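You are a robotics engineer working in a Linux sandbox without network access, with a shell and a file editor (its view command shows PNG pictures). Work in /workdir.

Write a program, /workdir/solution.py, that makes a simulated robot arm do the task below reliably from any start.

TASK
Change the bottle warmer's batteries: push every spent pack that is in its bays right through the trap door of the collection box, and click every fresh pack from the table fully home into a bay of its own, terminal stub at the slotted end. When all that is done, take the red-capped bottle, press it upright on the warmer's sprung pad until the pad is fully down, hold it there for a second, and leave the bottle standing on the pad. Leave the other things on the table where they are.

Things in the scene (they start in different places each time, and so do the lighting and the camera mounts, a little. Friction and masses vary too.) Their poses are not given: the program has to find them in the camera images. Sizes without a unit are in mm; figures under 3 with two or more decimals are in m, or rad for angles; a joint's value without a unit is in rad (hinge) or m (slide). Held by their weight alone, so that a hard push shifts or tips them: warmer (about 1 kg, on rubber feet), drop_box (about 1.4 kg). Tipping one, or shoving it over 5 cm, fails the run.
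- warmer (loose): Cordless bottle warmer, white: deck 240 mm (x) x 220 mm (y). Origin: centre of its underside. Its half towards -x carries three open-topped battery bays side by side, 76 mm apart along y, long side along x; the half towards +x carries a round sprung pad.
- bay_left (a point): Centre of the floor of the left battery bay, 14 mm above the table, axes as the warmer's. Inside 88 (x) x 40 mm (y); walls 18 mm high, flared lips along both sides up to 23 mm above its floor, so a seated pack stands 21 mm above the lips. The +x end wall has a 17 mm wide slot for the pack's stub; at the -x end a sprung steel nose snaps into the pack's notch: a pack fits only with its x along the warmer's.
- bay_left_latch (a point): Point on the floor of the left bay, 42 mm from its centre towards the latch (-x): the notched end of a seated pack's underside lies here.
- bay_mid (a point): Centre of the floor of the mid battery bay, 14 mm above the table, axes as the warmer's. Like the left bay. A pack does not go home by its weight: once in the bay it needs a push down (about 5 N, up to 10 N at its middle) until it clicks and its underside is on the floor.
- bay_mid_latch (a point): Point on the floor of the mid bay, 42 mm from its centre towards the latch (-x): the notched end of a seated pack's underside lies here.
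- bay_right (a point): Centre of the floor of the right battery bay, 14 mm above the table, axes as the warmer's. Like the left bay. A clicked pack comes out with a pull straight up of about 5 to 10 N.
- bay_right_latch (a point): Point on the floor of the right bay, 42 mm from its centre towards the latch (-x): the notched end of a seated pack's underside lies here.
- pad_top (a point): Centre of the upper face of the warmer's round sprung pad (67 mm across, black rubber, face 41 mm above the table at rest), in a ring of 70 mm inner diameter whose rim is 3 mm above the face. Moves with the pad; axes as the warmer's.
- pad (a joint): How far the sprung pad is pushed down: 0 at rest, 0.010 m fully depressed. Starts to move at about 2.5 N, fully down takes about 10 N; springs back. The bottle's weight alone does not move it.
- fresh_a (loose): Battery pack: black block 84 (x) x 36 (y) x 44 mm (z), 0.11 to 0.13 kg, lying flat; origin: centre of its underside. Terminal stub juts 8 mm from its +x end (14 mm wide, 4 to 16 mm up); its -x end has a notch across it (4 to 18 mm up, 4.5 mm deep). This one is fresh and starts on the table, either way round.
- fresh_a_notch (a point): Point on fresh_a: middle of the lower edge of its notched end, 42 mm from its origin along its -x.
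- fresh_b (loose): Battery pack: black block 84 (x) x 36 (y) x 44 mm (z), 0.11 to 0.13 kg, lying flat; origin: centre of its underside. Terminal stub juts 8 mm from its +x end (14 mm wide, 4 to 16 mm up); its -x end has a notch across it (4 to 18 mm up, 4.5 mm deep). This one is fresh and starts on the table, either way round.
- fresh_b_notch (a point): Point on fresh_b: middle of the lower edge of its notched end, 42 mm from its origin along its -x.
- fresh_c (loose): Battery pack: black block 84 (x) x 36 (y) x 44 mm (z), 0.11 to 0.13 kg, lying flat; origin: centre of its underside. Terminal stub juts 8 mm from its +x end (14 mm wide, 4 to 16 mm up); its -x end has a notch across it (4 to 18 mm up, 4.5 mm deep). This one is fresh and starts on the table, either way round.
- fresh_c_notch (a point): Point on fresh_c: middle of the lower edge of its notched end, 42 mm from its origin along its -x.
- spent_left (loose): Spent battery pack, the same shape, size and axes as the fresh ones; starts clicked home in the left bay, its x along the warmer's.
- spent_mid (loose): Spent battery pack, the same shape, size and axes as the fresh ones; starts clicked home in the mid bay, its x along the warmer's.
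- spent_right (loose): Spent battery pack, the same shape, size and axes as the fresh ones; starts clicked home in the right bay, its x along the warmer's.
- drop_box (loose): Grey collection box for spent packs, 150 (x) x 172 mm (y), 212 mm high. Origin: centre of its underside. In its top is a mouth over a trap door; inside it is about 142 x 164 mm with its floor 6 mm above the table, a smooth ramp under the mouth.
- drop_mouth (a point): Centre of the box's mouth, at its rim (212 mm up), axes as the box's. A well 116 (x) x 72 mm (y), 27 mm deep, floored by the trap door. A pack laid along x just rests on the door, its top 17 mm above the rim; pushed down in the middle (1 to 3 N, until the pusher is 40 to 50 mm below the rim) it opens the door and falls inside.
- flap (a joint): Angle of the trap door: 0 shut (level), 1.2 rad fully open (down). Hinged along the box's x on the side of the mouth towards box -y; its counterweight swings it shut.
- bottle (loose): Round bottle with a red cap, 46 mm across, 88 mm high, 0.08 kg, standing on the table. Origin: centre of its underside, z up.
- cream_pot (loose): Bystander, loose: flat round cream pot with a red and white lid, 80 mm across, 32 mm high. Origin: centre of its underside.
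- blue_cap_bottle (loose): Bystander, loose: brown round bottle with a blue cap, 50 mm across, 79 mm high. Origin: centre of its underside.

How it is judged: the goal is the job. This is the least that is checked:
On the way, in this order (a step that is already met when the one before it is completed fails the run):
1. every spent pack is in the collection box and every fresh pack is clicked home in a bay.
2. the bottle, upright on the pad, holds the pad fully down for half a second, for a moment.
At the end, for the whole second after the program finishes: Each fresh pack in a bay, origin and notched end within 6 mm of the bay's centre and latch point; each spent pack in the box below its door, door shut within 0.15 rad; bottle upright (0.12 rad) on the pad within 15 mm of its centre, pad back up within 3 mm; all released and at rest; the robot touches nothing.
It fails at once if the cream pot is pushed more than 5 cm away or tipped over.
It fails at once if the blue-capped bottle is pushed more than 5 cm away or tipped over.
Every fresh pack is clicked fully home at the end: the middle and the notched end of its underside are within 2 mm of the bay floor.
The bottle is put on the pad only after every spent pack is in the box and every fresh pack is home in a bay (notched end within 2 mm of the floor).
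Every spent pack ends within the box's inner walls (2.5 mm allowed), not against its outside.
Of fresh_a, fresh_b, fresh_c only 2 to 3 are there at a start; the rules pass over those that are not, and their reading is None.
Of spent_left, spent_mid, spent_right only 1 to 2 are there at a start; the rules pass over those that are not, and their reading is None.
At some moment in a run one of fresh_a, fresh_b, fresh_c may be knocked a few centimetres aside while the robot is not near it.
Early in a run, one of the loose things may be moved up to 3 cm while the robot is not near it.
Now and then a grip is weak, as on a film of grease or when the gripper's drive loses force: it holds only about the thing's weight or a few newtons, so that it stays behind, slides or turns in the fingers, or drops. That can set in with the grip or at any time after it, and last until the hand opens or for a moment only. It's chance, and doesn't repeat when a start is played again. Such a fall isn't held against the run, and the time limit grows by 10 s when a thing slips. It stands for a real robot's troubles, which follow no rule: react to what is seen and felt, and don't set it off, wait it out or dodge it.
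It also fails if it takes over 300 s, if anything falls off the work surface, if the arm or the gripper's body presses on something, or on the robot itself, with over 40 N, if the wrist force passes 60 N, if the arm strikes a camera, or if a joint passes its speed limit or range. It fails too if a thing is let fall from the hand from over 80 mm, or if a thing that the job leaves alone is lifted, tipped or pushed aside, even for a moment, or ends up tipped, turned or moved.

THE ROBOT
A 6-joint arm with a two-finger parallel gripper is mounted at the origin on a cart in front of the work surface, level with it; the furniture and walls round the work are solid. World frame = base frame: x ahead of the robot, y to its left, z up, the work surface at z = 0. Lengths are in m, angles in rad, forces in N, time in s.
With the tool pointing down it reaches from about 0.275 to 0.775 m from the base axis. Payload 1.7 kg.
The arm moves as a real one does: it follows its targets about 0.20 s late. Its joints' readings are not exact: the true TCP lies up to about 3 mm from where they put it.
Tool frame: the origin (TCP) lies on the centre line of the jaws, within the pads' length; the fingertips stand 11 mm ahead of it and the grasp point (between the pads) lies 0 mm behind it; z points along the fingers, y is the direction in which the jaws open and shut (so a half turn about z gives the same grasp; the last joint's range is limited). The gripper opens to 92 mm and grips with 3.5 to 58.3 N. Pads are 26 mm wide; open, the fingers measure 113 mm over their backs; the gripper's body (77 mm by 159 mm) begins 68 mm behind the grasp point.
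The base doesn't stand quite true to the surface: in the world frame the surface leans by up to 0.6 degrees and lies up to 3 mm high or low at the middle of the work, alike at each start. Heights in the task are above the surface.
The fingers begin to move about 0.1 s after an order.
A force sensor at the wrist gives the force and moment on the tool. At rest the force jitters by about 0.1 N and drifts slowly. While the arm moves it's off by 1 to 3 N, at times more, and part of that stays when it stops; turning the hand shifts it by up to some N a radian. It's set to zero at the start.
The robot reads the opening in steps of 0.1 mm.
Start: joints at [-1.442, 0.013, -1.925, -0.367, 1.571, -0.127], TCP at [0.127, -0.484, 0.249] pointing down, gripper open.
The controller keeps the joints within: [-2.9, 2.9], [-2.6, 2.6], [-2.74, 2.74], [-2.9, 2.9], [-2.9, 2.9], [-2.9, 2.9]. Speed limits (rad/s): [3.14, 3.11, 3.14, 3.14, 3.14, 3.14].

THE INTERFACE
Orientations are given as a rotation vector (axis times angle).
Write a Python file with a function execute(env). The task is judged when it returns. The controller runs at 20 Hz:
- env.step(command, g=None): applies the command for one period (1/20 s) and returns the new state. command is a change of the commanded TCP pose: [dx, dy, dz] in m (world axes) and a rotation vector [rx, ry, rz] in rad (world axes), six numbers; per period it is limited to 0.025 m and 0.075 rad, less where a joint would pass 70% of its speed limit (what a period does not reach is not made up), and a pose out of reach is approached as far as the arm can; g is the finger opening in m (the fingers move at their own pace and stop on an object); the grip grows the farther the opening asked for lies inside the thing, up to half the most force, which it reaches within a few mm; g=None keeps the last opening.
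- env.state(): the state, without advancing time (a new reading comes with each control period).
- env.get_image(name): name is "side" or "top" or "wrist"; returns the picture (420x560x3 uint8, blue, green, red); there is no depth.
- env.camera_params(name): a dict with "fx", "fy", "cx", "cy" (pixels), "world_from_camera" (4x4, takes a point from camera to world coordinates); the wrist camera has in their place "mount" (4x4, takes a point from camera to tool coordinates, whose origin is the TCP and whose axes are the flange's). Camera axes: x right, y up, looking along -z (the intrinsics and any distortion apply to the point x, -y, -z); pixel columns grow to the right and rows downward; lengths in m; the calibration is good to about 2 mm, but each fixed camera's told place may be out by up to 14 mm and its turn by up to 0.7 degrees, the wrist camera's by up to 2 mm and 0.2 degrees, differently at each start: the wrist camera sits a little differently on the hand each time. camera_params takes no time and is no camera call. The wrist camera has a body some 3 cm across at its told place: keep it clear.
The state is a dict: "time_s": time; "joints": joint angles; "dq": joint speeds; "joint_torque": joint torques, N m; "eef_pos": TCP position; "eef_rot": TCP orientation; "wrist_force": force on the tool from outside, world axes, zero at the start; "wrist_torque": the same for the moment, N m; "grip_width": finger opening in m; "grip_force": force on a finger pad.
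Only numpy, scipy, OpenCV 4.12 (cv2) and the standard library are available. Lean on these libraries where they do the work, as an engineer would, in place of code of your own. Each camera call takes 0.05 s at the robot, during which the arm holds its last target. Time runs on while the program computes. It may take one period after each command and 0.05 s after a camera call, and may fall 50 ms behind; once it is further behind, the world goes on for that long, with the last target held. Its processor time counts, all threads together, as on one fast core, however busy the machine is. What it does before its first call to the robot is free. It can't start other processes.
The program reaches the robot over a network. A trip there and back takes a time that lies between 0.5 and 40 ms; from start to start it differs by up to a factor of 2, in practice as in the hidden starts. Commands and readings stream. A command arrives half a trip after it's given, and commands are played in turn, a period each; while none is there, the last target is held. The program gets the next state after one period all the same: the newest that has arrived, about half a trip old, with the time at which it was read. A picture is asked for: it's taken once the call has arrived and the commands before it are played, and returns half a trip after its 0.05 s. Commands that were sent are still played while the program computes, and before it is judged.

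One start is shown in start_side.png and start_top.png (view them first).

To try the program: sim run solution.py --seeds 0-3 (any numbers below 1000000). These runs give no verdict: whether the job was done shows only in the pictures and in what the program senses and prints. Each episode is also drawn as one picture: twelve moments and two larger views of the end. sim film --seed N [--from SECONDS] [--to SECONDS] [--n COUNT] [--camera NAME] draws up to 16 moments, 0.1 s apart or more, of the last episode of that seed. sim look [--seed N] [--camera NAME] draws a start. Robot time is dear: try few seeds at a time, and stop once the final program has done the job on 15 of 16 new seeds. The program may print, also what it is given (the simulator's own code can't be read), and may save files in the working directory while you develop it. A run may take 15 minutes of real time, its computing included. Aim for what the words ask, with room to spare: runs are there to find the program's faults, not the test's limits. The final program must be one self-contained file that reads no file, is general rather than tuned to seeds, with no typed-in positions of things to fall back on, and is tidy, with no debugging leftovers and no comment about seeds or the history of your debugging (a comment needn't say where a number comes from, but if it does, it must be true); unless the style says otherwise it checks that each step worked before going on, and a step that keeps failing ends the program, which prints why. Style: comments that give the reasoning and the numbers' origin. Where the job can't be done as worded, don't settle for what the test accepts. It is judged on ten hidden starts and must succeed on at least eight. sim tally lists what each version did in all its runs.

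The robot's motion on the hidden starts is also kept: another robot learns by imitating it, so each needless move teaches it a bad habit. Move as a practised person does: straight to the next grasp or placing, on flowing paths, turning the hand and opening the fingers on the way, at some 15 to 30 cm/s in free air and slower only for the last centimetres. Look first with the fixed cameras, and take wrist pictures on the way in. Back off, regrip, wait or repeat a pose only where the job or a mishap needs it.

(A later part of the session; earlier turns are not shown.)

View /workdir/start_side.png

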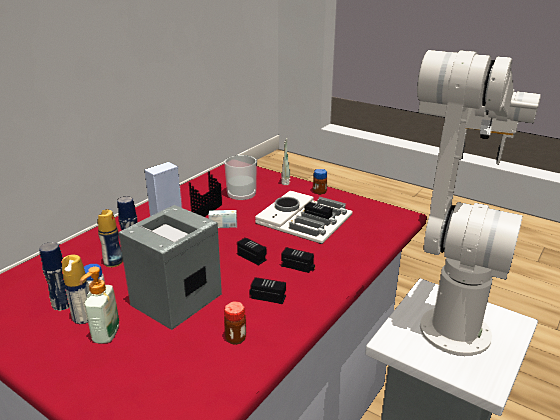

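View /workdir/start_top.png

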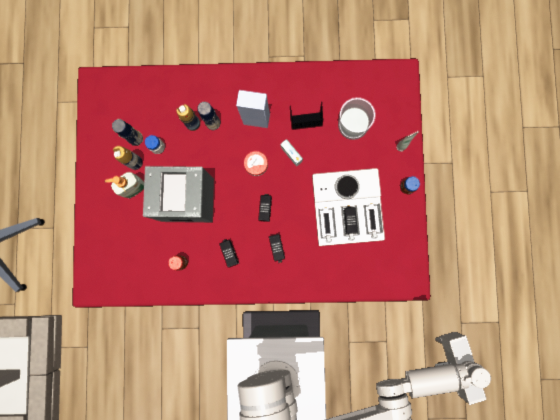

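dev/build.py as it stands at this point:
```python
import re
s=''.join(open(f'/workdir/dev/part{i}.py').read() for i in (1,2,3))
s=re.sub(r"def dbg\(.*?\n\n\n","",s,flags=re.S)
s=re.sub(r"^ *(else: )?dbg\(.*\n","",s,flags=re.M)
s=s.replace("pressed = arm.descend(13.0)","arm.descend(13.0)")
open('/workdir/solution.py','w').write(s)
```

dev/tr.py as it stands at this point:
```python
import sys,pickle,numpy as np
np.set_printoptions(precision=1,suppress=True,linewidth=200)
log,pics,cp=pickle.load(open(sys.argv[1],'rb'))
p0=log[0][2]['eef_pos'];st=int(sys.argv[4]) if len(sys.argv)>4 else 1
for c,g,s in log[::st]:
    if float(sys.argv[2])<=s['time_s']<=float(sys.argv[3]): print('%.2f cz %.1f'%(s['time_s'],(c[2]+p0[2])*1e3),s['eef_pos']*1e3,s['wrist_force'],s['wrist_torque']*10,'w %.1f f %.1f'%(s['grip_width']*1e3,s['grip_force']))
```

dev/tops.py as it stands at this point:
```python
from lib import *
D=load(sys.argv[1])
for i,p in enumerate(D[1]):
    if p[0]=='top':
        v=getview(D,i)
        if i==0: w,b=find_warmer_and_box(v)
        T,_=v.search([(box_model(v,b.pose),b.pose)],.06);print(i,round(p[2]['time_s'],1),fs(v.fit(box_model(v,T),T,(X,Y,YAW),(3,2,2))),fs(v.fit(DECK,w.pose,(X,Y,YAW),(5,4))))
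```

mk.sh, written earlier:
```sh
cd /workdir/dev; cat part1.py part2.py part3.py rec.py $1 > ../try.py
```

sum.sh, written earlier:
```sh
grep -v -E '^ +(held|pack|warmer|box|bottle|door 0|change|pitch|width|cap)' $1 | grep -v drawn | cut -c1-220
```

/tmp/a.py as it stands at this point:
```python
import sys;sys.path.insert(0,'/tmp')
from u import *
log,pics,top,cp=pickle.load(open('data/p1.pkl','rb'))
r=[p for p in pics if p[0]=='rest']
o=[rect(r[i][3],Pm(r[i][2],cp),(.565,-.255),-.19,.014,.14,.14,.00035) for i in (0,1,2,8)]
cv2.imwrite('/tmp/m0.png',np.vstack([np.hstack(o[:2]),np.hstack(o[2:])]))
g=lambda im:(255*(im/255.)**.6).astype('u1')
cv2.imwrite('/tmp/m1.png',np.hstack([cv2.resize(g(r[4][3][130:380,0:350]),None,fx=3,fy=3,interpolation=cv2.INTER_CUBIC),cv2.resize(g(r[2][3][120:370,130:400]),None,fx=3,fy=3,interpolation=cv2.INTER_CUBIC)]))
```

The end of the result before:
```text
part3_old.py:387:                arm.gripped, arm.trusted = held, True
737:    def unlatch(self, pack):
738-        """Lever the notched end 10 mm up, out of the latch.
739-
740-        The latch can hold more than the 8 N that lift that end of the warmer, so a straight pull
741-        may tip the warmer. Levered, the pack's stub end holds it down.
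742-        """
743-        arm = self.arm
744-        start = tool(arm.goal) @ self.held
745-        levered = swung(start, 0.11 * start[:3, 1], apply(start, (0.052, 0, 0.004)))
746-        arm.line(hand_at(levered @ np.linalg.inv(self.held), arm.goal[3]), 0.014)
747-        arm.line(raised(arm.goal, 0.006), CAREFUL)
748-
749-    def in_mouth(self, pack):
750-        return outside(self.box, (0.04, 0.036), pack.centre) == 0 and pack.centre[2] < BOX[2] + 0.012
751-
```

```bash
cd /workdir/dev; sh mk.sh; python3 build.py; cd ..; (for s in 103 104 105 106; do sim run try.py --seeds $s > log_$s.txt 2>&1 & done; wait); for s in 103 104 105 106; do sh dev/sum.sh log_$s.txt; done; sim tally | tail -2
```

```text
seed 103: ran (45.1 s, 0.4 s of it while the program computed)
  peaks (forces smoothed over 0.04 s; joint_speed as a share of its limit): {'wrist_N': 28.79, 'joint_speed': 0.36}
  printed:
      0.3 s  1 spent and 2 fresh packs
          door depth 0 45.00000000000004
     12.5 s  pushed a spent pack through the door
          press 1 [-11.    4.4  19.5] -1.2587555628247384
          seat 1 [-41.3  -0.9  -1.3  42.7  -0.6  -1.3]
     21.4 s  clicked a fresh pack home
          press 1 [-9.1  9.6 19.7] -0.04873840924299322
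          seat 1 [-41.1  -1.3   0.2  42.9  -0.6   0.2]
     30.8 s  clicked a fresh pack home
          pad 0 16.790221787458712 -8.27839752831766
     43.6 s  the bottle stands on the pad
    /workdir/data/r_22717467.pkl
1 run
seed 104: ran (41.32 s, 0.38 s of it while the program computed)
  peaks (forces smoothed over 0.04 s; joint_speed as a share of its limit): {'wrist_N': 22.24, 'joint_speed': 0.26}
  printed:
      0.2 s  1 spent and 2 fresh packs
          door depth 0 45.00000000000009
     12.2 s  pushed a spent pack through the door
          press 1 [-5.1  2.4 15.2] -1.8550502067630066
          seat 1 [-40.7  -0.7  -1.6  43.3  -0.5  -1.6]
     19.9 s  clicked a fresh pack home
          press 1 [-4.6  2.5 15.2] -0.8438190299969104
          seat 1 [-40.7  -0.8  -0.8  43.3  -0.4  -0.8]
     27.2 s  clicked a fresh pack home
          pad 0 16.678832578348317 -8.541219065156923
     39.8 s  the bottle stands on the pad
    /workdir/data/r_22710730.pkl
1 run
seed 105: ran (40.72 s, 0.39 s of it while the program computed)
  peaks (forces smoothed over 0.04 s; joint_speed as a share of its limit): {'wrist_N': 23.11, 'joint_speed': 0.25}
  printed:
      0.3 s  1 spent and 2 fresh packs
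          door depth 0 44.99999999999996
     12.5 s  pushed a spent pack through the door
          press 1 [-7.2  1.  19.8] -0.639662495261685
          seat 1 [-40.5  -1.2  -0.7  43.5  -0.9  -0.7]
     20.1 s  clicked a fresh pack home
          press 1 [-13.1   3.4  17.8] 1.2112943802038492
          seat 1 [-40.5  -0.7   0.3  43.5  -0.6   0.3]
     27.0 s  clicked a fresh pack home
          pad 0 17.110068352579948 -10.909161882206364
     39.2 s  the bottle stands on the pad
    /workdir/data/r_22740616.pkl
1 run
seed 106: ran (51.82 s, 0.3 s of it while the program computed)
  peaks (forces smoothed over 0.04 s; joint_speed as a share of its limit): {'wrist_N': 22.52, 'joint_speed': 0.36}
  printed:
      0.2 s  2 spent and 2 fresh packs
          door depth 0 45.000000000000014
     11.9 s  pushed a spent pack through the door
          press 1 [-5.5  2.1 17.7] -0.16435335417451513
          seat 1 [-40.6  -1.5   0.3  43.4  -1.1   0.3]
     20.2 s  clicked a fresh pack home
          door depth 0 45.000000000000014
     30.3 s  pushed a spent pack through the door
          press 1 [-5.3  1.5 16.4] -1.4238675104108687
          seat 1 [-40.4  -0.9  -0.9  43.6  -0.9  -0.9]
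     38.1 s  clicked a fresh pack home
          pad 0 16.64190589541493 -7.883300447532216
     50.4 s  the bottle stands on the pad
    /workdir/data/r_22730157.pkl
1 run
version 30, try.py: 4 runs, on seeds 103-106; peak wrist force 29 N, highest fall 66 mm, largest shift of a thing to be left alone 0 mm
The program as it stands hasn't run.
```

```bash
cd /workdir; python3 dev/tr.py data/r_22730157.pkl 45.6 50.4 3; python3 dev/tops.py data/r_22730157.pkl; python3 -m pyflakes solution.py; awk 'length>120{print FNR": "length": "$0}' solution.py; grep -n -i -E "dbg|seed|open\(|pickle" solution.py; grep -n "#" solution.py | sed -n '1,200p' | cut -c1-170
```

```text
45.70 cz 152.9 [ 642.5 -278.3  162.8] [-0.6 -0.8 -0.4] [-0.1  0.1  0. ] w 44.0 f 29.1
45.85 cz 145.9 [ 643.  -279.1  156.9] [-1.7 -0.   0.3] [ 0.1  0.  -0. ] w 44.0 f 29.1
46.00 cz 138.4 [ 642.9 -279.4  149.1] [-1.2 -0.7 -1. ] [-0.   0.   0.1] w 44.0 f 29.1
46.15 cz 131.0 [ 642.9 -279.5  141.7] [-0.9 -0.4 -1.3] [-0.   0.1  0.1] w 44.0 f 29.2
46.30 cz 125.2 [ 642.8 -279.5  134.3] [-0.2 -0.4 -0.2] [-0.   0.   0.1] w 44.0 f 29.1
46.45 cz 121.8 [ 642.8 -279.5  127.9] [-1.6 -0.2 -0.2] [0.1 0.1 0.2] w 44.0 f 29.1
46.60 cz 119.1 [ 643.3 -279.6  124.6] [-1.5  2.1  3.4] [5.8 2.5 0. ] w 44.0 f 29.1
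46.75 cz 116.4 [ 643.4 -279.7  121.9] [-2.3  2.6  4.8] [7.2 3.4 0. ] w 44.0 f 29.1
46.90 cz 113.7 [ 643.5 -279.7  119.4] [-2.3  3.1  7. ] [8.7 4.5 0.1] w 44.0 f 29.2
47.05 cz 111.0 [ 643.8 -279.8  117.2] [-3.7  4.   9.2] [10.8  6.3  0.1] w 44.0 f 29.2
47.20 cz 114.3 [ 645.  -280.   117.1] [-6.4  8.1 19.9] [21.5 13.4  0.4] w 44.0 f 29.2
47.35 cz 114.4 [ 645.3 -280.1  117.2] [-6.3  7.8 16.7] [21.9 13.1  0.3] w 44.0 f 29.2
47.50 cz 114.3 [ 645.4 -280.2  117.3] [-6.   7.5 15.2] [20.9 12.5  0.4] w 44.0 f 29.2
47.65 cz 114.1 [ 645.4 -280.2  117.3] [-6.1  7.3 15.2] [21.1 12.7  0.4] w 44.0 f 29.2
47.80 cz 113.9 [ 645.5 -280.2  117.3] [-6.3  8.  15.9] [21.9 12.9  0.5] w 44.0 f 29.2
47.95 cz 113.8 [ 645.5 -280.2  117.2] [-6.3  8.4 16.4] [22.5 13.   0.4] w 44.0 f 29.2
48.10 cz 113.8 [ 645.5 -280.2  117.2] [-6.3  8.3 16.8] [22.8 13.2  0.4] w 44.0 f 29.2
48.25 cz 113.7 [ 645.5 -280.2  117.2] [-6.5  8.2 17. ] [22.9 13.4  0.4] w 44.0 f 29.2
48.40 cz 114.5 [ 645.5 -280.2  117.2] [-6.5  8.1 17. ] [23.  13.4  0.4] w 44.0 f 29.2
48.55 cz 118.9 [ 645.5 -280.2  117.2] [-6.2  8.3 17.2] [22.6 13.3  0.4] w 44.0 f 29.2
48.70 cz 124.8 [ 644.8 -280.   117.2] [-4.3  2.8 11.6] [9.5 9.  0.1] w 44.0 f 29.2
48.85 cz 127.1 [ 643.4 -279.7  119.8] [-1.6  0.8  6.2] [0.7 3.2 0. ] w 44.0 f 29.2
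49.00 cz 127.2 [ 642.9 -279.5  122.9] [-0.5 -1.1  4.5] [-2.6  0.6  0. ] w 44.0 f 29.2
49.15 cz 127.2 [ 642.3 -279.5  124.4] [ 0.1 -1.8  3.5] [-2.7 -1.7  0.2] w 44.0 f 29.2
49.30 cz 127.2 [ 642.  -279.3  125.2] [-0.9 -0.4 -0.1] [0.1 0.  0.1] w 56.7 f 0.0
49.45 cz 129.2 [ 642.1 -279.3  125.9] [-0.6 -0.6 -0.2] [ 0.  -0.1  0. ] w 67.5 f 0.0
49.60 cz 139.9 [ 642.2 -279.4  128. ] [-0.9 -0.7 -0.2] [-0.  -0.   0.1] w 67.9 f 0.0
49.75 cz 157.2 [ 642.3 -279.4  136. ] [-1.  -0.2 -1.5] [ 0.1 -0.1  0. ] w 68.0 f 0.0
49.90 cz 175.2 [ 642.8 -279.7  151.9] [-1.1  0.4 -0.1] [0.  0.  0.1] w 68.0 f 0.0
50.05 cz 189.6 [ 643.1 -279.9  169.8] [-0.7  0.7 -1.3] [ 0. -0. -0.] w 68.0 f 0.0
50.20 cz 194.8 [ 643.2 -280.   185.2] [-0.6  0.9  0.1] [ 0.1 -0.   0.1] w 68.0 f 0.0
0 0.1 [647.85 248.96   0.  ] [-5.6  0.   0. ] 135/138 [ 576.62 -284.18    0.  ] [-1.01  0.    0.  ] 166/166
5 3.9 [647.84 248.95   0.  ] [-5.6  0.   0. ] 135/138 [ 577.27 -284.43    0.  ] [-0.72  0.    0.  ] 147/166
14 20.2 [647.84 249.62   0.  ] [-5.53  0.    0.  ] 136/138 [ 575.76 -283.44   -0.  ] [-1.66  0.    0.  ] 148/166
18 22.8 [647.86 249.64   0.  ] [-5.52  0.    0.  ] 136/138 [ 575.37 -284.06    0.  ] [-1.39  0.    0.  ] 151/166
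27 38.1 [647.68 249.48   0.  ] [-5.49  0.    0.  ] 135/138 [ 574.32 -283.97   -0.  ] [-1.22  0.    0.  ] 151/166
34 50.4 [647.68 249.53   0.  ] [-5.49  0.    0.  ] 136/138 [ 574.67 -282.9     0.  ] [-0.73  0.    0.  ] 74/166
17:# ---------------------------------------------------------------- sizes from the task sheet
19:STUB = ((0.042, 0.050), (-0.007, 0.007), (0.004, 0.016))    # its x, y and z ranges on the pack
22:BAY_FLOOR, BAY_WALL = 0.014, 0.032                          # heights above the table
28:TIP = 0.011                                                 # fingertips ahead of the TCP
31:# ---------------------------------------------------------------- sizes measured in wrist pictures
32:BAY_X, PAD_X = -0.048, 0.0655                               # on the warmer
33:STRIP = (0.070, 0.018)                                      # black strip on each bay's floor
34:STRIPE = (0.0035, 0.0262)                                   # four light stripes on a pack's top
41:# ================================================================ geometry
98:# ================================================================ edge models
99:# A model has one row per edge sample: point, direction, channel. Seen from the camera, the
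100:# channel is higher on the left of the direction. GREY ("not red") and WARM ("green over blue")
101:# are ratios, so they part things from the crimson table top in sun and shadow alike.
116:# The pack's upper edges are rounded; a 3 mm chamfer fits their outline.
123:# The stripes' short ends alone tell a pack that is farther off from one that is pitched, so
124:# they get as many samples as they can take.
130:# The deck's outline, at the heights of its rounded edges: 11 mm on the bays' half, 26 mm on the pad's.
174:    hits: int       # samples that lie on an edge of the picture
175:    seen: int       # samples that are in the picture and not behind the hand
176:    misfit: float   # mean of the squared distances to those edges, each capped at 1 pixel
194:        total = red + green + 12        # the 12 calms the noise in black
238:            # A step of height h, blurred, has the slope h / (2.5 blur); Sobel gives 8 times that.
265:        lever = 0.05        # a turn is weighed as the shift it makes at this radius
286:            for scale in reach / np.arange(1, 5):       # outliers lose their weight step by step
288:                # The damping leaves alone what the picture says nothing about.
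297:# ================================================================ finding things from above
302:        if len(contour) >= 12 and tree[0, i, 3] < 0:        # neither a speck nor a hole
383:# ================================================================ the arm
385:CRUISE, RISE, DESCENT, CAREFUL, PRESS = 0.28, 0.16, 0.12, 0.05, 0.018    # m/s
386:TURN = 1.3                  # rad/s; the controller allows 1.5
387:BLEND = np.hanning(11)[1:-1] / np.hanning(11).sum()     # rounds every corner over 0.45 s
388:SHOULDER_OFFSET = 0.0637    # the arm's plane passes this far beside the base axis (from the start pose)
389:WRIST_HEIGHT = 0.25         # rough distance from the TCP back to the wrist joints
390:WRIST_LIMIT = 2.84          # the last joint stops at 2.9
391:PICTURE_AGE = 0.055         # a picture shows the arm this long before the state that follows it (measured)
392:SQUEEZE = 0.012             # asking this much less than a thing's width gives the full grip
393:STIFFNESS = 5000.0          # N/m between the target and an arm that is held up (measured)
394:FIRM = 15.0                 # a sound grip reads 29 N
395:COLLISION = 38.0            # wrist force that no step of the job needs
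459:        self.busy = 0.0             # periods until the last planned line ends, its rounding aside
461:        self.gripped = None         # width of the thing in the hand
462:        self.weak = 0               # periods on end in which that grip has not been firm
492:        turn = np.hypot(change[3], 1.6 * change[4])     # pitching swings the whole forearm
509:        # The controller drops what a period does not reach; at rest and free, such a loss shows.
525:        if self.weak == 3 and gap(self.position, self.goal) > 0.12:     # a single low reading may be a jolt
596:        # The fingers, their carriages and the rail, as the wrist pictures show them, plus 1 mm.
614:# ================================================================ the job
616:CARRY = 0.080           # underside of whatever travels: 22 mm above a seated pack
617:MARGIN = 0.022          # the same room over the box and the bottle
618:LEANS = (0.0, -0.2, -0.38, 0.2, 0.38)     # of the hand, where it has no room to stand upright
619:OPEN, SLACK = 0.092, 0.022      # the full opening, and the usual one beyond a thing's width
620:ASKEW_HANG = 0.055      # the most that a thing hangs below the TCP when it is held anyhow by its middle
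622:# Points on the hand in the tool frame: body, camera and wrist.
633:    lost: bool = False      # it fell, and its pose is no more than a guess
634:    askew: bool = False     # it fell, and does not lie flat on the table
657:        if self.kind == BOTTLE and up != 2:     # round: it has no face to lie on
674:        if self.askew:              # how it lies is only roughly known: straight down to its middle
676:        if self.kind == BOTTLE:     # by its cap, or below its axis if it has fallen over
678:        elif self.endwise(q):       # clear of the stub, however it lies
680:        else:                       # leaves the tips 6 mm above the bay's lips when it is home
683:        # Leaning dips a corner of the 26 mm wide pads; keep that corner at the same depth.
715:        self.held = None        # pose of the thing in the hand, in the tool frame
719:        # Everything else that stands on the table, in case something has to be set down.
747:        # The bystanders within reach are under 90 mm high; the cans and bottles behind are taller.
776:    # ------------------------------------------------------------ looking
780:        # The wrist camera has just measured the warmer, which shows how far the top camera errs.
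818:        # Its height never changes, so every picture adds to one estimate of it.
843:        if fit.misfit > 0.25:       # it has moved or turned by more than a fit can follow
848:        # A shadow across a stripe can pass for 2 degrees of pitch, but only a true pitch fits much better.
851:        return fit if fit.good(60, 0.78) else None      # one stripe off, three quarters would still match
867:        if thing.askew:     # its outline is blurred by the parts it lies on: take what the picture gives
895:    # ------------------------------------------------------------ moving
909:        # Within 60 mm of the box the fingers or their load may be over it, within 110 mm the hand's
910:        # body. A path that only brushes a corner of the box bends round it.
925:        # A string pulled taut over that profile is its convex hull.
939:            # This stretch lasts 0.6 s: time for the arm to catch up, and for the last picture.
943:        if opening:     # the fingers stay as they are until they are out of the box's mouth
1006:        else:       # across it or, if there is no room for that, by its ends
1010:        for yaws in rounds:     # 0.1 rad to spare: the top camera tells a pack's yaw only to a few degrees
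1025:            nonlocal lean       # a lean that will do is kept from picture to picture
1028:                q[2] = self.warmer[2, 3] + PAD_Z + 0.004 + TIP      # as deep as the pad's ring allows
1047:    # ------------------------------------------------------------ mishaps
1088:        # Opening clears away the bays' strips and walls; closing joins a pack across its stripes.
1090:        patches = [patch for patch in blobs(view, colour, 0.04) if patch[2] * patch[3] > 1e-3]     # a third of a pack
1104:            # It fell over the box, which the arm hides from above, and most likely into the mouth.
1110:        if stray is None:       # the arm hides it: swing back round the base to where the arm began
1129:        # From 45 mm short of it the camera is right over it, and the fingers are out of the way.
1138:            if other.kind == FRESH and self.on_table(other.centre):     # the fall may have bumped it
1148:        if not flat:        # it may lean on something
1166:        if not on_table and thing.kind != BOTTLE:       # among the bays, any part of it would pass for its end
1173:        # The last two ways of a pack differ from the first two only in the stub.
1183:            ray = centre - view.eye     # a picture tells distance poorly: slide it until it rests on the level
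1207:        if plan is None:        # no room to lean the hand here: first move it to where there is
1234:        # The face that is to come up: its top or, if it lies upside down, either side on the way there.
1238:            if thing.kind == BOTTLE:        # on its axis, just above its middle
1240:            else:                           # 12 mm in from the upper edge, which keeps the tips 4 mm off the stub
1279:        if gap(fell_from[:, 3], thing.pose[:, 3]) > 0.015:      # or else it has most likely stayed behind
1310:                return      # the box takes a pack on any of its long faces
1315:    # ------------------------------------------------------------ the steps
1385:        lever = np.clip(middle - width / 2 + 0.003, 0.015, 0.036)       # the fingers are 21 mm thick
1389:        else:       # they still stand on either side of the pack
1395:        radius, farthest = np.hypot(lever, height), MOUTH[1] - 0.021    # the fingers' backs clear the rim by 7 mm
1448:            # The wrist camera has the last word on which end the stub is.
1469:        # Slow from just above the walls, and on until 13 N: the latch gives at up to 10 N.
1481:        # Until it clicks, the latch holds the notched end up; within 3 mm it pulls the pack home.
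1494:        # The bottle is round: the hand keeps its yaw, as far as the wrist allows at the pad.
1543:            # An eighth of the error per period: the arm answers five periods late.
```

```bash
cd /workdir; (for s in 200 201 202 203; do sim run solution.py --seeds $s > log_$s.txt 2>&1 & done; wait); (for s in 204 205 206 207; do sim run solution.py --seeds $s > log_$s.txt 2>&1 & done; wait); cat log_20[0-7].txt | grep -v -E "printed|^1 run"; sim tally | tail -1
```

```text
seed 200: ran (52.08 s, 0.32 s of it while the program computed)
  peaks (forces smoothed over 0.04 s; joint_speed as a share of its limit): {'wrist_N': 32.39, 'joint_speed': 0.36}
      0.3 s  1 spent and 3 fresh packs
     12.1 s  pushed a spent pack through the door
     20.6 s  clicked a fresh pack home
     29.6 s  clicked a fresh pack home
     38.6 s  clicked a fresh pack home
     50.8 s  the bottle stands on the pad
seed 200 drawn, picture: /workdir/pics/film_61_200.png
seed 201: ran (53.45 s, 0.37 s of it while the program computed)
  peaks (forces smoothed over 0.04 s; joint_speed as a share of its limit): {'wrist_N': 29.72, 'joint_speed': 0.36}
      0.3 s  2 spent and 2 fresh packs
     12.0 s  pushed a spent pack through the door
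     20.4 s  clicked a fresh pack home
     30.5 s  pushed a spent pack through the door
     39.6 s  clicked a fresh pack home
     52.1 s  the bottle stands on the pad
seed 201 drawn, picture: /workdir/pics/film_62_201.png
seed 202: ran (62.86 s, 0.28 s of it while the program computed)
  peaks (forces smoothed over 0.04 s; joint_speed as a share of its limit): {'wrist_N': 40.77, 'joint_speed': 0.37}
      0.3 s  2 spent and 3 fresh packs
     12.4 s  pushed a spent pack through the door
     20.4 s  clicked a fresh pack home
     30.9 s  pushed a spent pack through the door
     40.0 s  clicked a fresh pack home
     49.2 s  clicked a fresh pack home
     61.5 s  the bottle stands on the pad
seed 202 drawn, picture: /workdir/pics/film_63_202.png
seed 203: ran (60.33 s, 0.33 s of it while the program computed)
  peaks (forces smoothed over 0.04 s; joint_speed as a share of its limit): {'wrist_N': 23.35, 'joint_speed': 0.39}
      0.3 s  2 spent and 2 fresh packs
     12.7 s  pushed a spent pack through the door
     16.1 s  fresh pack: the grip has gone weak
     26.1 s  clicked a fresh pack home
     38.6 s  pushed a spent pack through the door
     46.3 s  clicked a fresh pack home
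     59.0 s  the bottle stands on the pad
seed 203 drawn, picture: /workdir/pics/film_60_203.png
seed 204: ran (63.45 s, 0.35 s of it while the program computed)
  peaks (forces smoothed over 0.04 s; joint_speed as a share of its limit): {'wrist_N': 22.53, 'joint_speed': 0.39}
      0.3 s  2 spent and 3 fresh packs
     12.1 s  pushed a spent pack through the door
     21.4 s  clicked a fresh pack home
     33.5 s  pushed a spent pack through the door
     41.5 s  clicked a fresh pack home
     49.5 s  clicked a fresh pack home
     62.1 s  the bottle stands on the pad
seed 204 drawn, picture: /workdir/pics/film_67_204.png
seed 205: ran (59.09 s, 0.24 s of it while the program computed)
  peaks (forces smoothed over 0.04 s; joint_speed as a share of its limit): {'wrist_N': 20.95, 'joint_speed': 0.39}
      0.3 s  2 spent and 2 fresh packs
     12.0 s  pushed a spent pack through the door
     15.6 s  fresh pack: the grip has gone weak
     25.3 s  clicked a fresh pack home
     37.6 s  pushed a spent pack through the door
     45.3 s  clicked a fresh pack home
     57.8 s  the bottle stands on the pad
seed 205 drawn, picture: /workdir/pics/film_66_205.png
seed 206: ran (48.13 s, 0.38 s of it while the program computed)
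  peaks (forces smoothed over 0.04 s; joint_speed as a share of its limit): {'wrist_N': 23.99, 'joint_speed': 0.36}
      0.3 s  1 spent and 2 fresh packs
     12.1 s  pushed a spent pack through the door
     15.6 s  fresh pack: the grip has gone weak
     25.4 s  clicked a fresh pack home
     34.3 s  clicked a fresh pack home
     46.8 s  the bottle stands on the pad
seed 206 drawn, picture: /workdir/pics/film_65_206.png
seed 207: ran (63.26 s, 0.34 s of it while the program computed)
  peaks (forces smoothed over 0.04 s; joint_speed as a share of its limit): {'wrist_N': 27.57, 'joint_speed': 0.37}
      0.3 s  2 spent and 3 fresh packs
     12.3 s  pushed a spent pack through the door
     20.4 s  clicked a fresh pack home
     30.9 s  pushed a spent pack through the door
     40.2 s  clicked a fresh pack home
     49.4 s  clicked a fresh pack home
     61.9 s  the bottle stands on the pad
seed 207 drawn, picture: /workdir/pics/film_64_207.png
version 31, solution.py as it stands: 8 runs, on seeds 200-207; peak wrist force 41 N, highest fall 72 mm, largest shift of a thing to be left alone 0 mm
```

```bash
cd /workdir; (for s in 202 205 206; do sim run try.py --seeds $s > logt_$s.txt 2>&1 & done; wait); for s in 202 205 206; do sh dev/sum.sh logt_$s.txt; done; python3 - <<'E'
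import pickle,re,numpy as np
f=re.search(r'/workdir/data/\S+pkl',open('logt_202.txt').read()).group(0)
log,_,_=pickle.load(open(f,'rb'))
F=[(np.linalg.norm(s['wrist_force']),s['time_s']) for c,g,s in log]
print(f,sorted(F)[-8:])
E
```

```text
seed 202: ran (63.68 s, 0.91 s of it while the program computed)
  peaks (forces smoothed over 0.04 s; joint_speed as a share of its limit): {'wrist_N': 39.69, 'joint_speed': 0.37}
  printed:
      0.3 s  2 spent and 3 fresh packs
          door depth 0 45.000000000000014
     12.4 s  pushed a spent pack through the door
          press 1 [-5.6  2.9 17.2] 1.6654760875730035
          seat 1 [-40.8  -1.4   2.   43.2  -1.    2. ]
     20.4 s  clicked a fresh pack home
          door depth 0 45.00000000000009
     31.1 s  pushed a spent pack through the door
          press 1 [-4.9  2.9 18.3] -0.034561963577255106
          seat 1 [-40.7  -0.9   0.1  43.3  -0.6   0.1]
     40.5 s  clicked a fresh pack home
          press 1 [-9.   5.8 21.9] 0.5460815481922454
          seat 1 [-41.   -1.    0.8  43.   -0.8   0.8]
     49.7 s  clicked a fresh pack home
          pad 0 17.038332699139513 -8.25925599711419
     62.2 s  the bottle stands on the pad
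    /workdir/data/r_23165531.pkl
1 run
seed 205: ran (56.03 s, 0.57 s of it while the program computed)
  peaks (forces smoothed over 0.04 s; joint_speed as a share of its limit): {'wrist_N': 21.36, 'joint_speed': 0.39}
  printed:
      0.3 s  2 spent and 2 fresh packs
          door depth 0 45.00000000000018
     12.1 s  pushed a spent pack through the door
          press 1 [-4.2  1.9 14.5] 0.3858954004242951
          seat 1 [-40.6  -0.9   0.9  43.4  -0.5   0.9]
     21.9 s  clicked a fresh pack home
          door depth 0 45.00000000000015
     34.2 s  pushed a spent pack through the door
          press 1 [-3.8  2.4 16.9] -1.4238461759658663
          seat 1 [-40.   -0.7  -0.5  44.   -0.6  -0.5]
     42.1 s  clicked a fresh pack home
          pad 0 16.53575260676681 -8.032091169491162
     54.5 s  the bottle stands on the pad
    /workdir/data/r_23167393.pkl
1 run
seed 206: ran (44.5 s, 0.49 s of it while the program computed)
  peaks (forces smoothed over 0.04 s; joint_speed as a share of its limit): {'wrist_N': 21.71, 'joint_speed': 0.36}
  printed:
      0.3 s  1 spent and 2 fresh packs
          door depth 0 45.00000000000009
     12.0 s  pushed a spent pack through the door
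          press 1 [-3.6  3.1 15.9] 0.4495847588927848
          seat 1 [-40.7  -0.8   0.2  43.3  -0.3   0.2]
     21.3 s  clicked a fresh pack home
          press 1 [-4.7  1.7 17.8] -1.1589842462873952
          seat 1 [-40.5  -0.7  -0.9  43.5  -0.6  -0.9]
     30.3 s  clicked a fresh pack home
          pad 0 16.46697612387269 -8.231293557987698
     42.9 s  the bottle stands on the pad
    /workdir/data/r_23150470.pkl
1 run
/workdir/data/r_23165531.pkl [(np.float64(24.350910792861406), 20.1917), (np.float64(24.421564765721953), 49.3333), (np.float64(25.994079177985817), 59.0333), (np.float64(26.181742916811384), 20.1417), (np.float64(29.149854818726432), 20.0917), (np.float64(38.56580478785987), 49.3833), (np.float64(39.689167930520135), 49.4333), (np.float64(39.86977140201232), 49.4833)]
```

```bash
cd /workdir; python3 dev/tr.py data/r_23165531.pkl 47.6 49.8 1; python3 dev/tr.py data/r_23165531.pkl 19.4 20.4 1
```

```text
47.63 cz 86.7 [ 495.6 -250.5   99.7] [ 0.7 -1.2 -1.4] [ 0.2 -0.  -0.1] w 35.8 f 29.1
47.68 cz 84.2 [ 495.2 -250.2   96.6] [-0.6 -0.9 -1.3] [ 0.2  0.  -0.1] w 35.8 f 29.1
47.73 cz 81.8 [ 495.  -250.1   93.6] [-0.6 -0.7 -1.4] [ 0.2  0.  -0.1] w 35.8 f 29.1
47.78 cz 79.6 [ 494.9 -250.    90.7] [-0.6  0.  -1.6] [ 0.1 -0.  -0.1] w 35.8 f 29.1
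47.83 cz 77.6 [ 494.9 -250.    88. ] [-0.6 -0.3 -1.6] [ 0.1 -0.1 -0. ] w 35.8 f 29.1
47.88 cz 76.0 [ 494.9 -250.    85.5] [-0.6 -1.2 -1.1] [ 0.1 -0.1 -0.1] w 35.8 f 29.1
47.93 cz 74.7 [ 494.9 -250.    83.1] [-0.3 -0.9 -1.1] [ 0.1 -0.  -0.1] w 35.8 f 29.1
47.98 cz 73.6 [ 494.9 -250.    80.9] [-0.1 -0.7 -0.6] [ 0.1 -0.1 -0.1] w 35.8 f 29.1
48.03 cz 72.6 [ 494.8 -249.9   79. ] [-0.4 -0.9 -1.1] [ 0.2 -0.  -0. ] w 35.8 f 29.1
48.08 cz 71.7 [ 494.8 -249.9   77.3] [-0.1 -0.6 -1.4] [ 0.2 -0.1 -0.1] w 35.8 f 29.1
48.13 cz 70.8 [ 494.8 -249.9   75.9] [-0.2 -0.5 -1. ] [ 0.2 -0.1 -0.1] w 35.8 f 29.1
48.18 cz 69.9 [ 494.8 -250.    74.7] [-0.3 -1.1 -0.9] [ 0.1 -0.1 -0.1] w 35.8 f 29.1
48.23 cz 69.0 [ 494.9 -250.    73.7] [-0.2 -0.7 -1. ] [ 0.1 -0.  -0. ] w 35.8 f 29.1
48.28 cz 68.1 [ 494.9 -250.    72.8] [-0.4 -0.3 -1.4] [ 0.2 -0.1 -0.1] w 35.8 f 29.1
48.33 cz 67.2 [ 495.  -250.    71.9] [-0.7 -0.6 -1.2] [ 0.1 -0.1 -0.1] w 35.8 f 29.1
48.38 cz 66.3 [ 495. -250.   71.] [-0.1 -0.7 -1. ] [ 0.3 -0.5 -0.2] w 35.8 f 29.1
48.43 cz 65.4 [ 495.2 -250.1   70.3] [ 1.4 -0.5  0.4] [ 0.6 -2.4 -0.2] w 35.8 f 29.1
48.48 cz 64.5 [ 495.5 -250.2   69.7] [ 2.  -0.6  1.6] [ 0.8 -4.7 -0.2] w 35.8 f 29.1
48.53 cz 63.6 [ 495.7 -250.3   69. ] [ 2.6 -0.1  1.6] [ 0.8 -5.3 -0.1] w 35.8 f 29.1
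48.58 cz 62.7 [ 495.7 -250.3   68.1] [ 2.4 -0.3  1. ] [ 1.  -5.9 -0.1] w 35.8 f 29.1
48.63 cz 61.8 [ 495.6 -250.2   67.1] [ 2.5 -0.7  0. ] [ 0.6 -6.5 -0.2] w 35.8 f 29.1
48.68 cz 60.9 [ 495.5 -250.2   66. ] [ 2.9 -0.   0.2] [ 0.5 -7.  -0.1] w 35.8 f 29.1
48.73 cz 60.0 [ 495.3 -250.    64.8] [ 3.   0.3 -0.3] [ 0.5 -7.1 -0.1] w 35.8 f 29.1
48.78 cz 59.1 [ 495.2 -250.    63.7] [ 3.2 -0.  -0.9] [ 0.6 -7.3 -0.1] w 35.8 f 29.1
48.83 cz 58.2 [ 495.1 -249.9   62.7] [ 2.6  0.2 -0.8] [ 0.6 -7.5 -0.2] w 35.8 f 29.1
48.88 cz 57.3 [ 495.  -249.8   61.7] [ 2.9  0.1 -1.6] [ 0.6 -7.5 -0.2] w 35.8 f 29.1
48.93 cz 56.4 [ 494.9 -249.8   60.7] [ 3.1 -0.6 -2.8] [ 0.4 -7.3 -0.1] w 35.8 f 29.1
48.98 cz 55.5 [ 494.8 -249.7   59.6] [ 2.4 -0.6 -2.5] [ 0.5 -6.9 -0.1] w 35.8 f 29.1
49.03 cz 54.6 [ 494.6 -249.6   58.5] [ 0.8 -0.6 -1.8] [ 0.3 -2.3 -0.1] w 35.8 f 29.1
49.08 cz 53.7 [ 494.3 -249.6   57.4] [-0.3 -0.6 -0.9] [ 0.   0.  -0.2] w 35.8 f 29.1
49.13 cz 52.9 [ 494.3 -249.6   56.5] [-0.4 -0.2 -1.2] [ 0.2 -0.1 -0.1] w 35.8 f 29.1
49.18 cz 52.0 [ 494.4 -249.7   55.8] [-0.4 -0.8 -1.2] [ 0.1 -0.1 -0.1] w 35.8 f 29.1
49.23 cz 51.3 [ 494.9 -250.    55.6] [-2.8  0.9  8.3] [ 2.6  5.2 -0.1] w 35.8 f 29.1
49.28 cz 50.7 [ 495.3 -250.3   55.6] [-4.5  2.  14.7] [ 6.3  9.8 -0.1] w 35.8 f 29.1
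49.33 cz 53.0 [ 495.7 -250.5   55.6] [-9.   5.8 21.9] [14.8 17.6  1.5] w 35.8 f 29.1
49.38 cz 55.6 [ 496.  -250.6   55.5] [-16.3  12.6  32.6] [29.4 32.5  0.4] w 35.8 f 29.1
49.43 cz 55.6 [ 496.  -250.6   55.5] [-16.8  13.2  33.4] [30.7 34.   0.3] w 35.8 f 29.1
49.48 cz 55.6 [ 496.  -250.6   55.5] [-17.5  13.6  33.1] [31.5 35.3  0.3] w 35.8 f 29.1
49.53 cz 55.6 [ 495.6 -250.5   54.9] [-2.9 -0.9 -3. ] [-0.3  1.5 -0.1] w 37.7 f 0.0
49.58 cz 55.6 [ 494.9 -250.    54.1] [-1.1 -0.4 -1.2] [ 0.2  0.2 -0.1] w 46.6 f 0.0
19.44 cz 62.4 [ 500.7 -325.3   67. ] [ 3.1  0.6 -0.4] [ 0.5 -8.1 -0.1] w 35.8 f 29.1
19.49 cz 61.5 [ 500.6 -325.2   65.9] [ 3.1 -0.  -0.7] [ 0.6 -8.3 -0.1] w 35.8 f 29.1
19.54 cz 60.6 [ 500.5 -325.1   64.9] [ 3.  -0.5 -1.1] [ 0.6 -8.3 -0. ] w 35.8 f 29.1
19.59 cz 59.7 [ 500.4 -325.1   63.9] [ 2.6  0.3 -2.1] [ 0.5 -8.3 -0.1] w 35.8 f 29.1
19.64 cz 58.8 [ 500.3 -325.    62.9] [ 2.8 -0.4 -2.1] [ 0.4 -8.2 -0.1] w 35.8 f 29.1
19.69 cz 57.9 [ 500.2 -324.9   61.8] [ 1.9 -0.6 -3. ] [ 0.4 -7.7 -0. ] w 35.8 f 29.1
19.74 cz 57.0 [ 500.  -324.8   60.6] [ 1.2 -0.3 -3.4] [ 0.7 -4.7 -0.1] w 35.8 f 29.1
19.79 cz 56.1 [ 499.8 -324.8   59.6] [-0.5 -1.3 -1.4] [ 0.1  0.1 -0.1] w 35.8 f 29.1
19.84 cz 55.2 [ 499.8 -324.9   58.8] [-0.3 -0.4 -1.3] [ 0.1 -0.  -0.1] w 35.8 f 29.1
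19.89 cz 54.3 [ 500.  -325.    58.2] [-2.7  0.8  3.7] [ 2.1  2.5 -0.1] w 35.8 f 29.1
19.94 cz 53.5 [ 500.4 -325.4   58.1] [-2.4  1.2  7.2] [ 3.2  4.2 -0.1] w 35.8 f 29.1
19.99 cz 52.7 [ 500.8 -325.7   58.1] [-4.3  1.9 13. ] [6.9 8.2 0.1] w 35.8 f 29.1
20.04 cz 55.5 [ 501.2 -325.9   58. ] [-5.6  2.9 17.2] [ 9.8 10.9  0.3] w 35.8 f 29.1
20.09 cz 58.0 [ 501.5 -326.1   58. ] [-10.2   7.8  26.2] [21.5 20.6  2.7] w 35.8 f 29.1
20.14 cz 58.0 [ 501.6 -326.2   58. ] [-9.3  8.2 23.1] [21.8 19.1  2.8] w 35.8 f 29.1
20.19 cz 58.0 [ 501.6 -326.2   58. ] [-9.1  8.4 21. ] [22.  18.   3.2] w 35.8 f 29.1
20.24 cz 58.0 [ 501.3 -326.1   57.5] [-1.5 -0.3 -2.4] [ 0.1  0.6 -0.1] w 37.7 f 0.0
20.29 cz 58.0 [ 500.6 -325.6   56.7] [-0.5 -0.  -1.4] [ 0.5  0.1 -0. ] w 46.6 f 0.0
```

```bash
cd /workdir; cat > dev/ends.py <<'E'
import sys,re,cv2,numpy as np
ims=[]
for s in sys.argv[1:]:
    f=re.search(r'/workdir/pics/\S+png',open(f'/workdir/log_{s}.txt').read()).group(0)
    im=cv2.imread(f)[675:]; im=cv2.resize(im,None,fx=.8,fy=.8,interpolation=cv2.INTER_AREA); cv2.putText(im,s,(5,350),0,1,(0,255,255),2); ims.append(im)
cv2.imwrite('/tmp/m0.png',np.vstack([np.hstack(ims[i:i+2]) for i in range(0,len(ims),2)]))
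E
python3 dev/ends.py 200 201 202 203 204 205 206 207
```

View /tmp/m0.png

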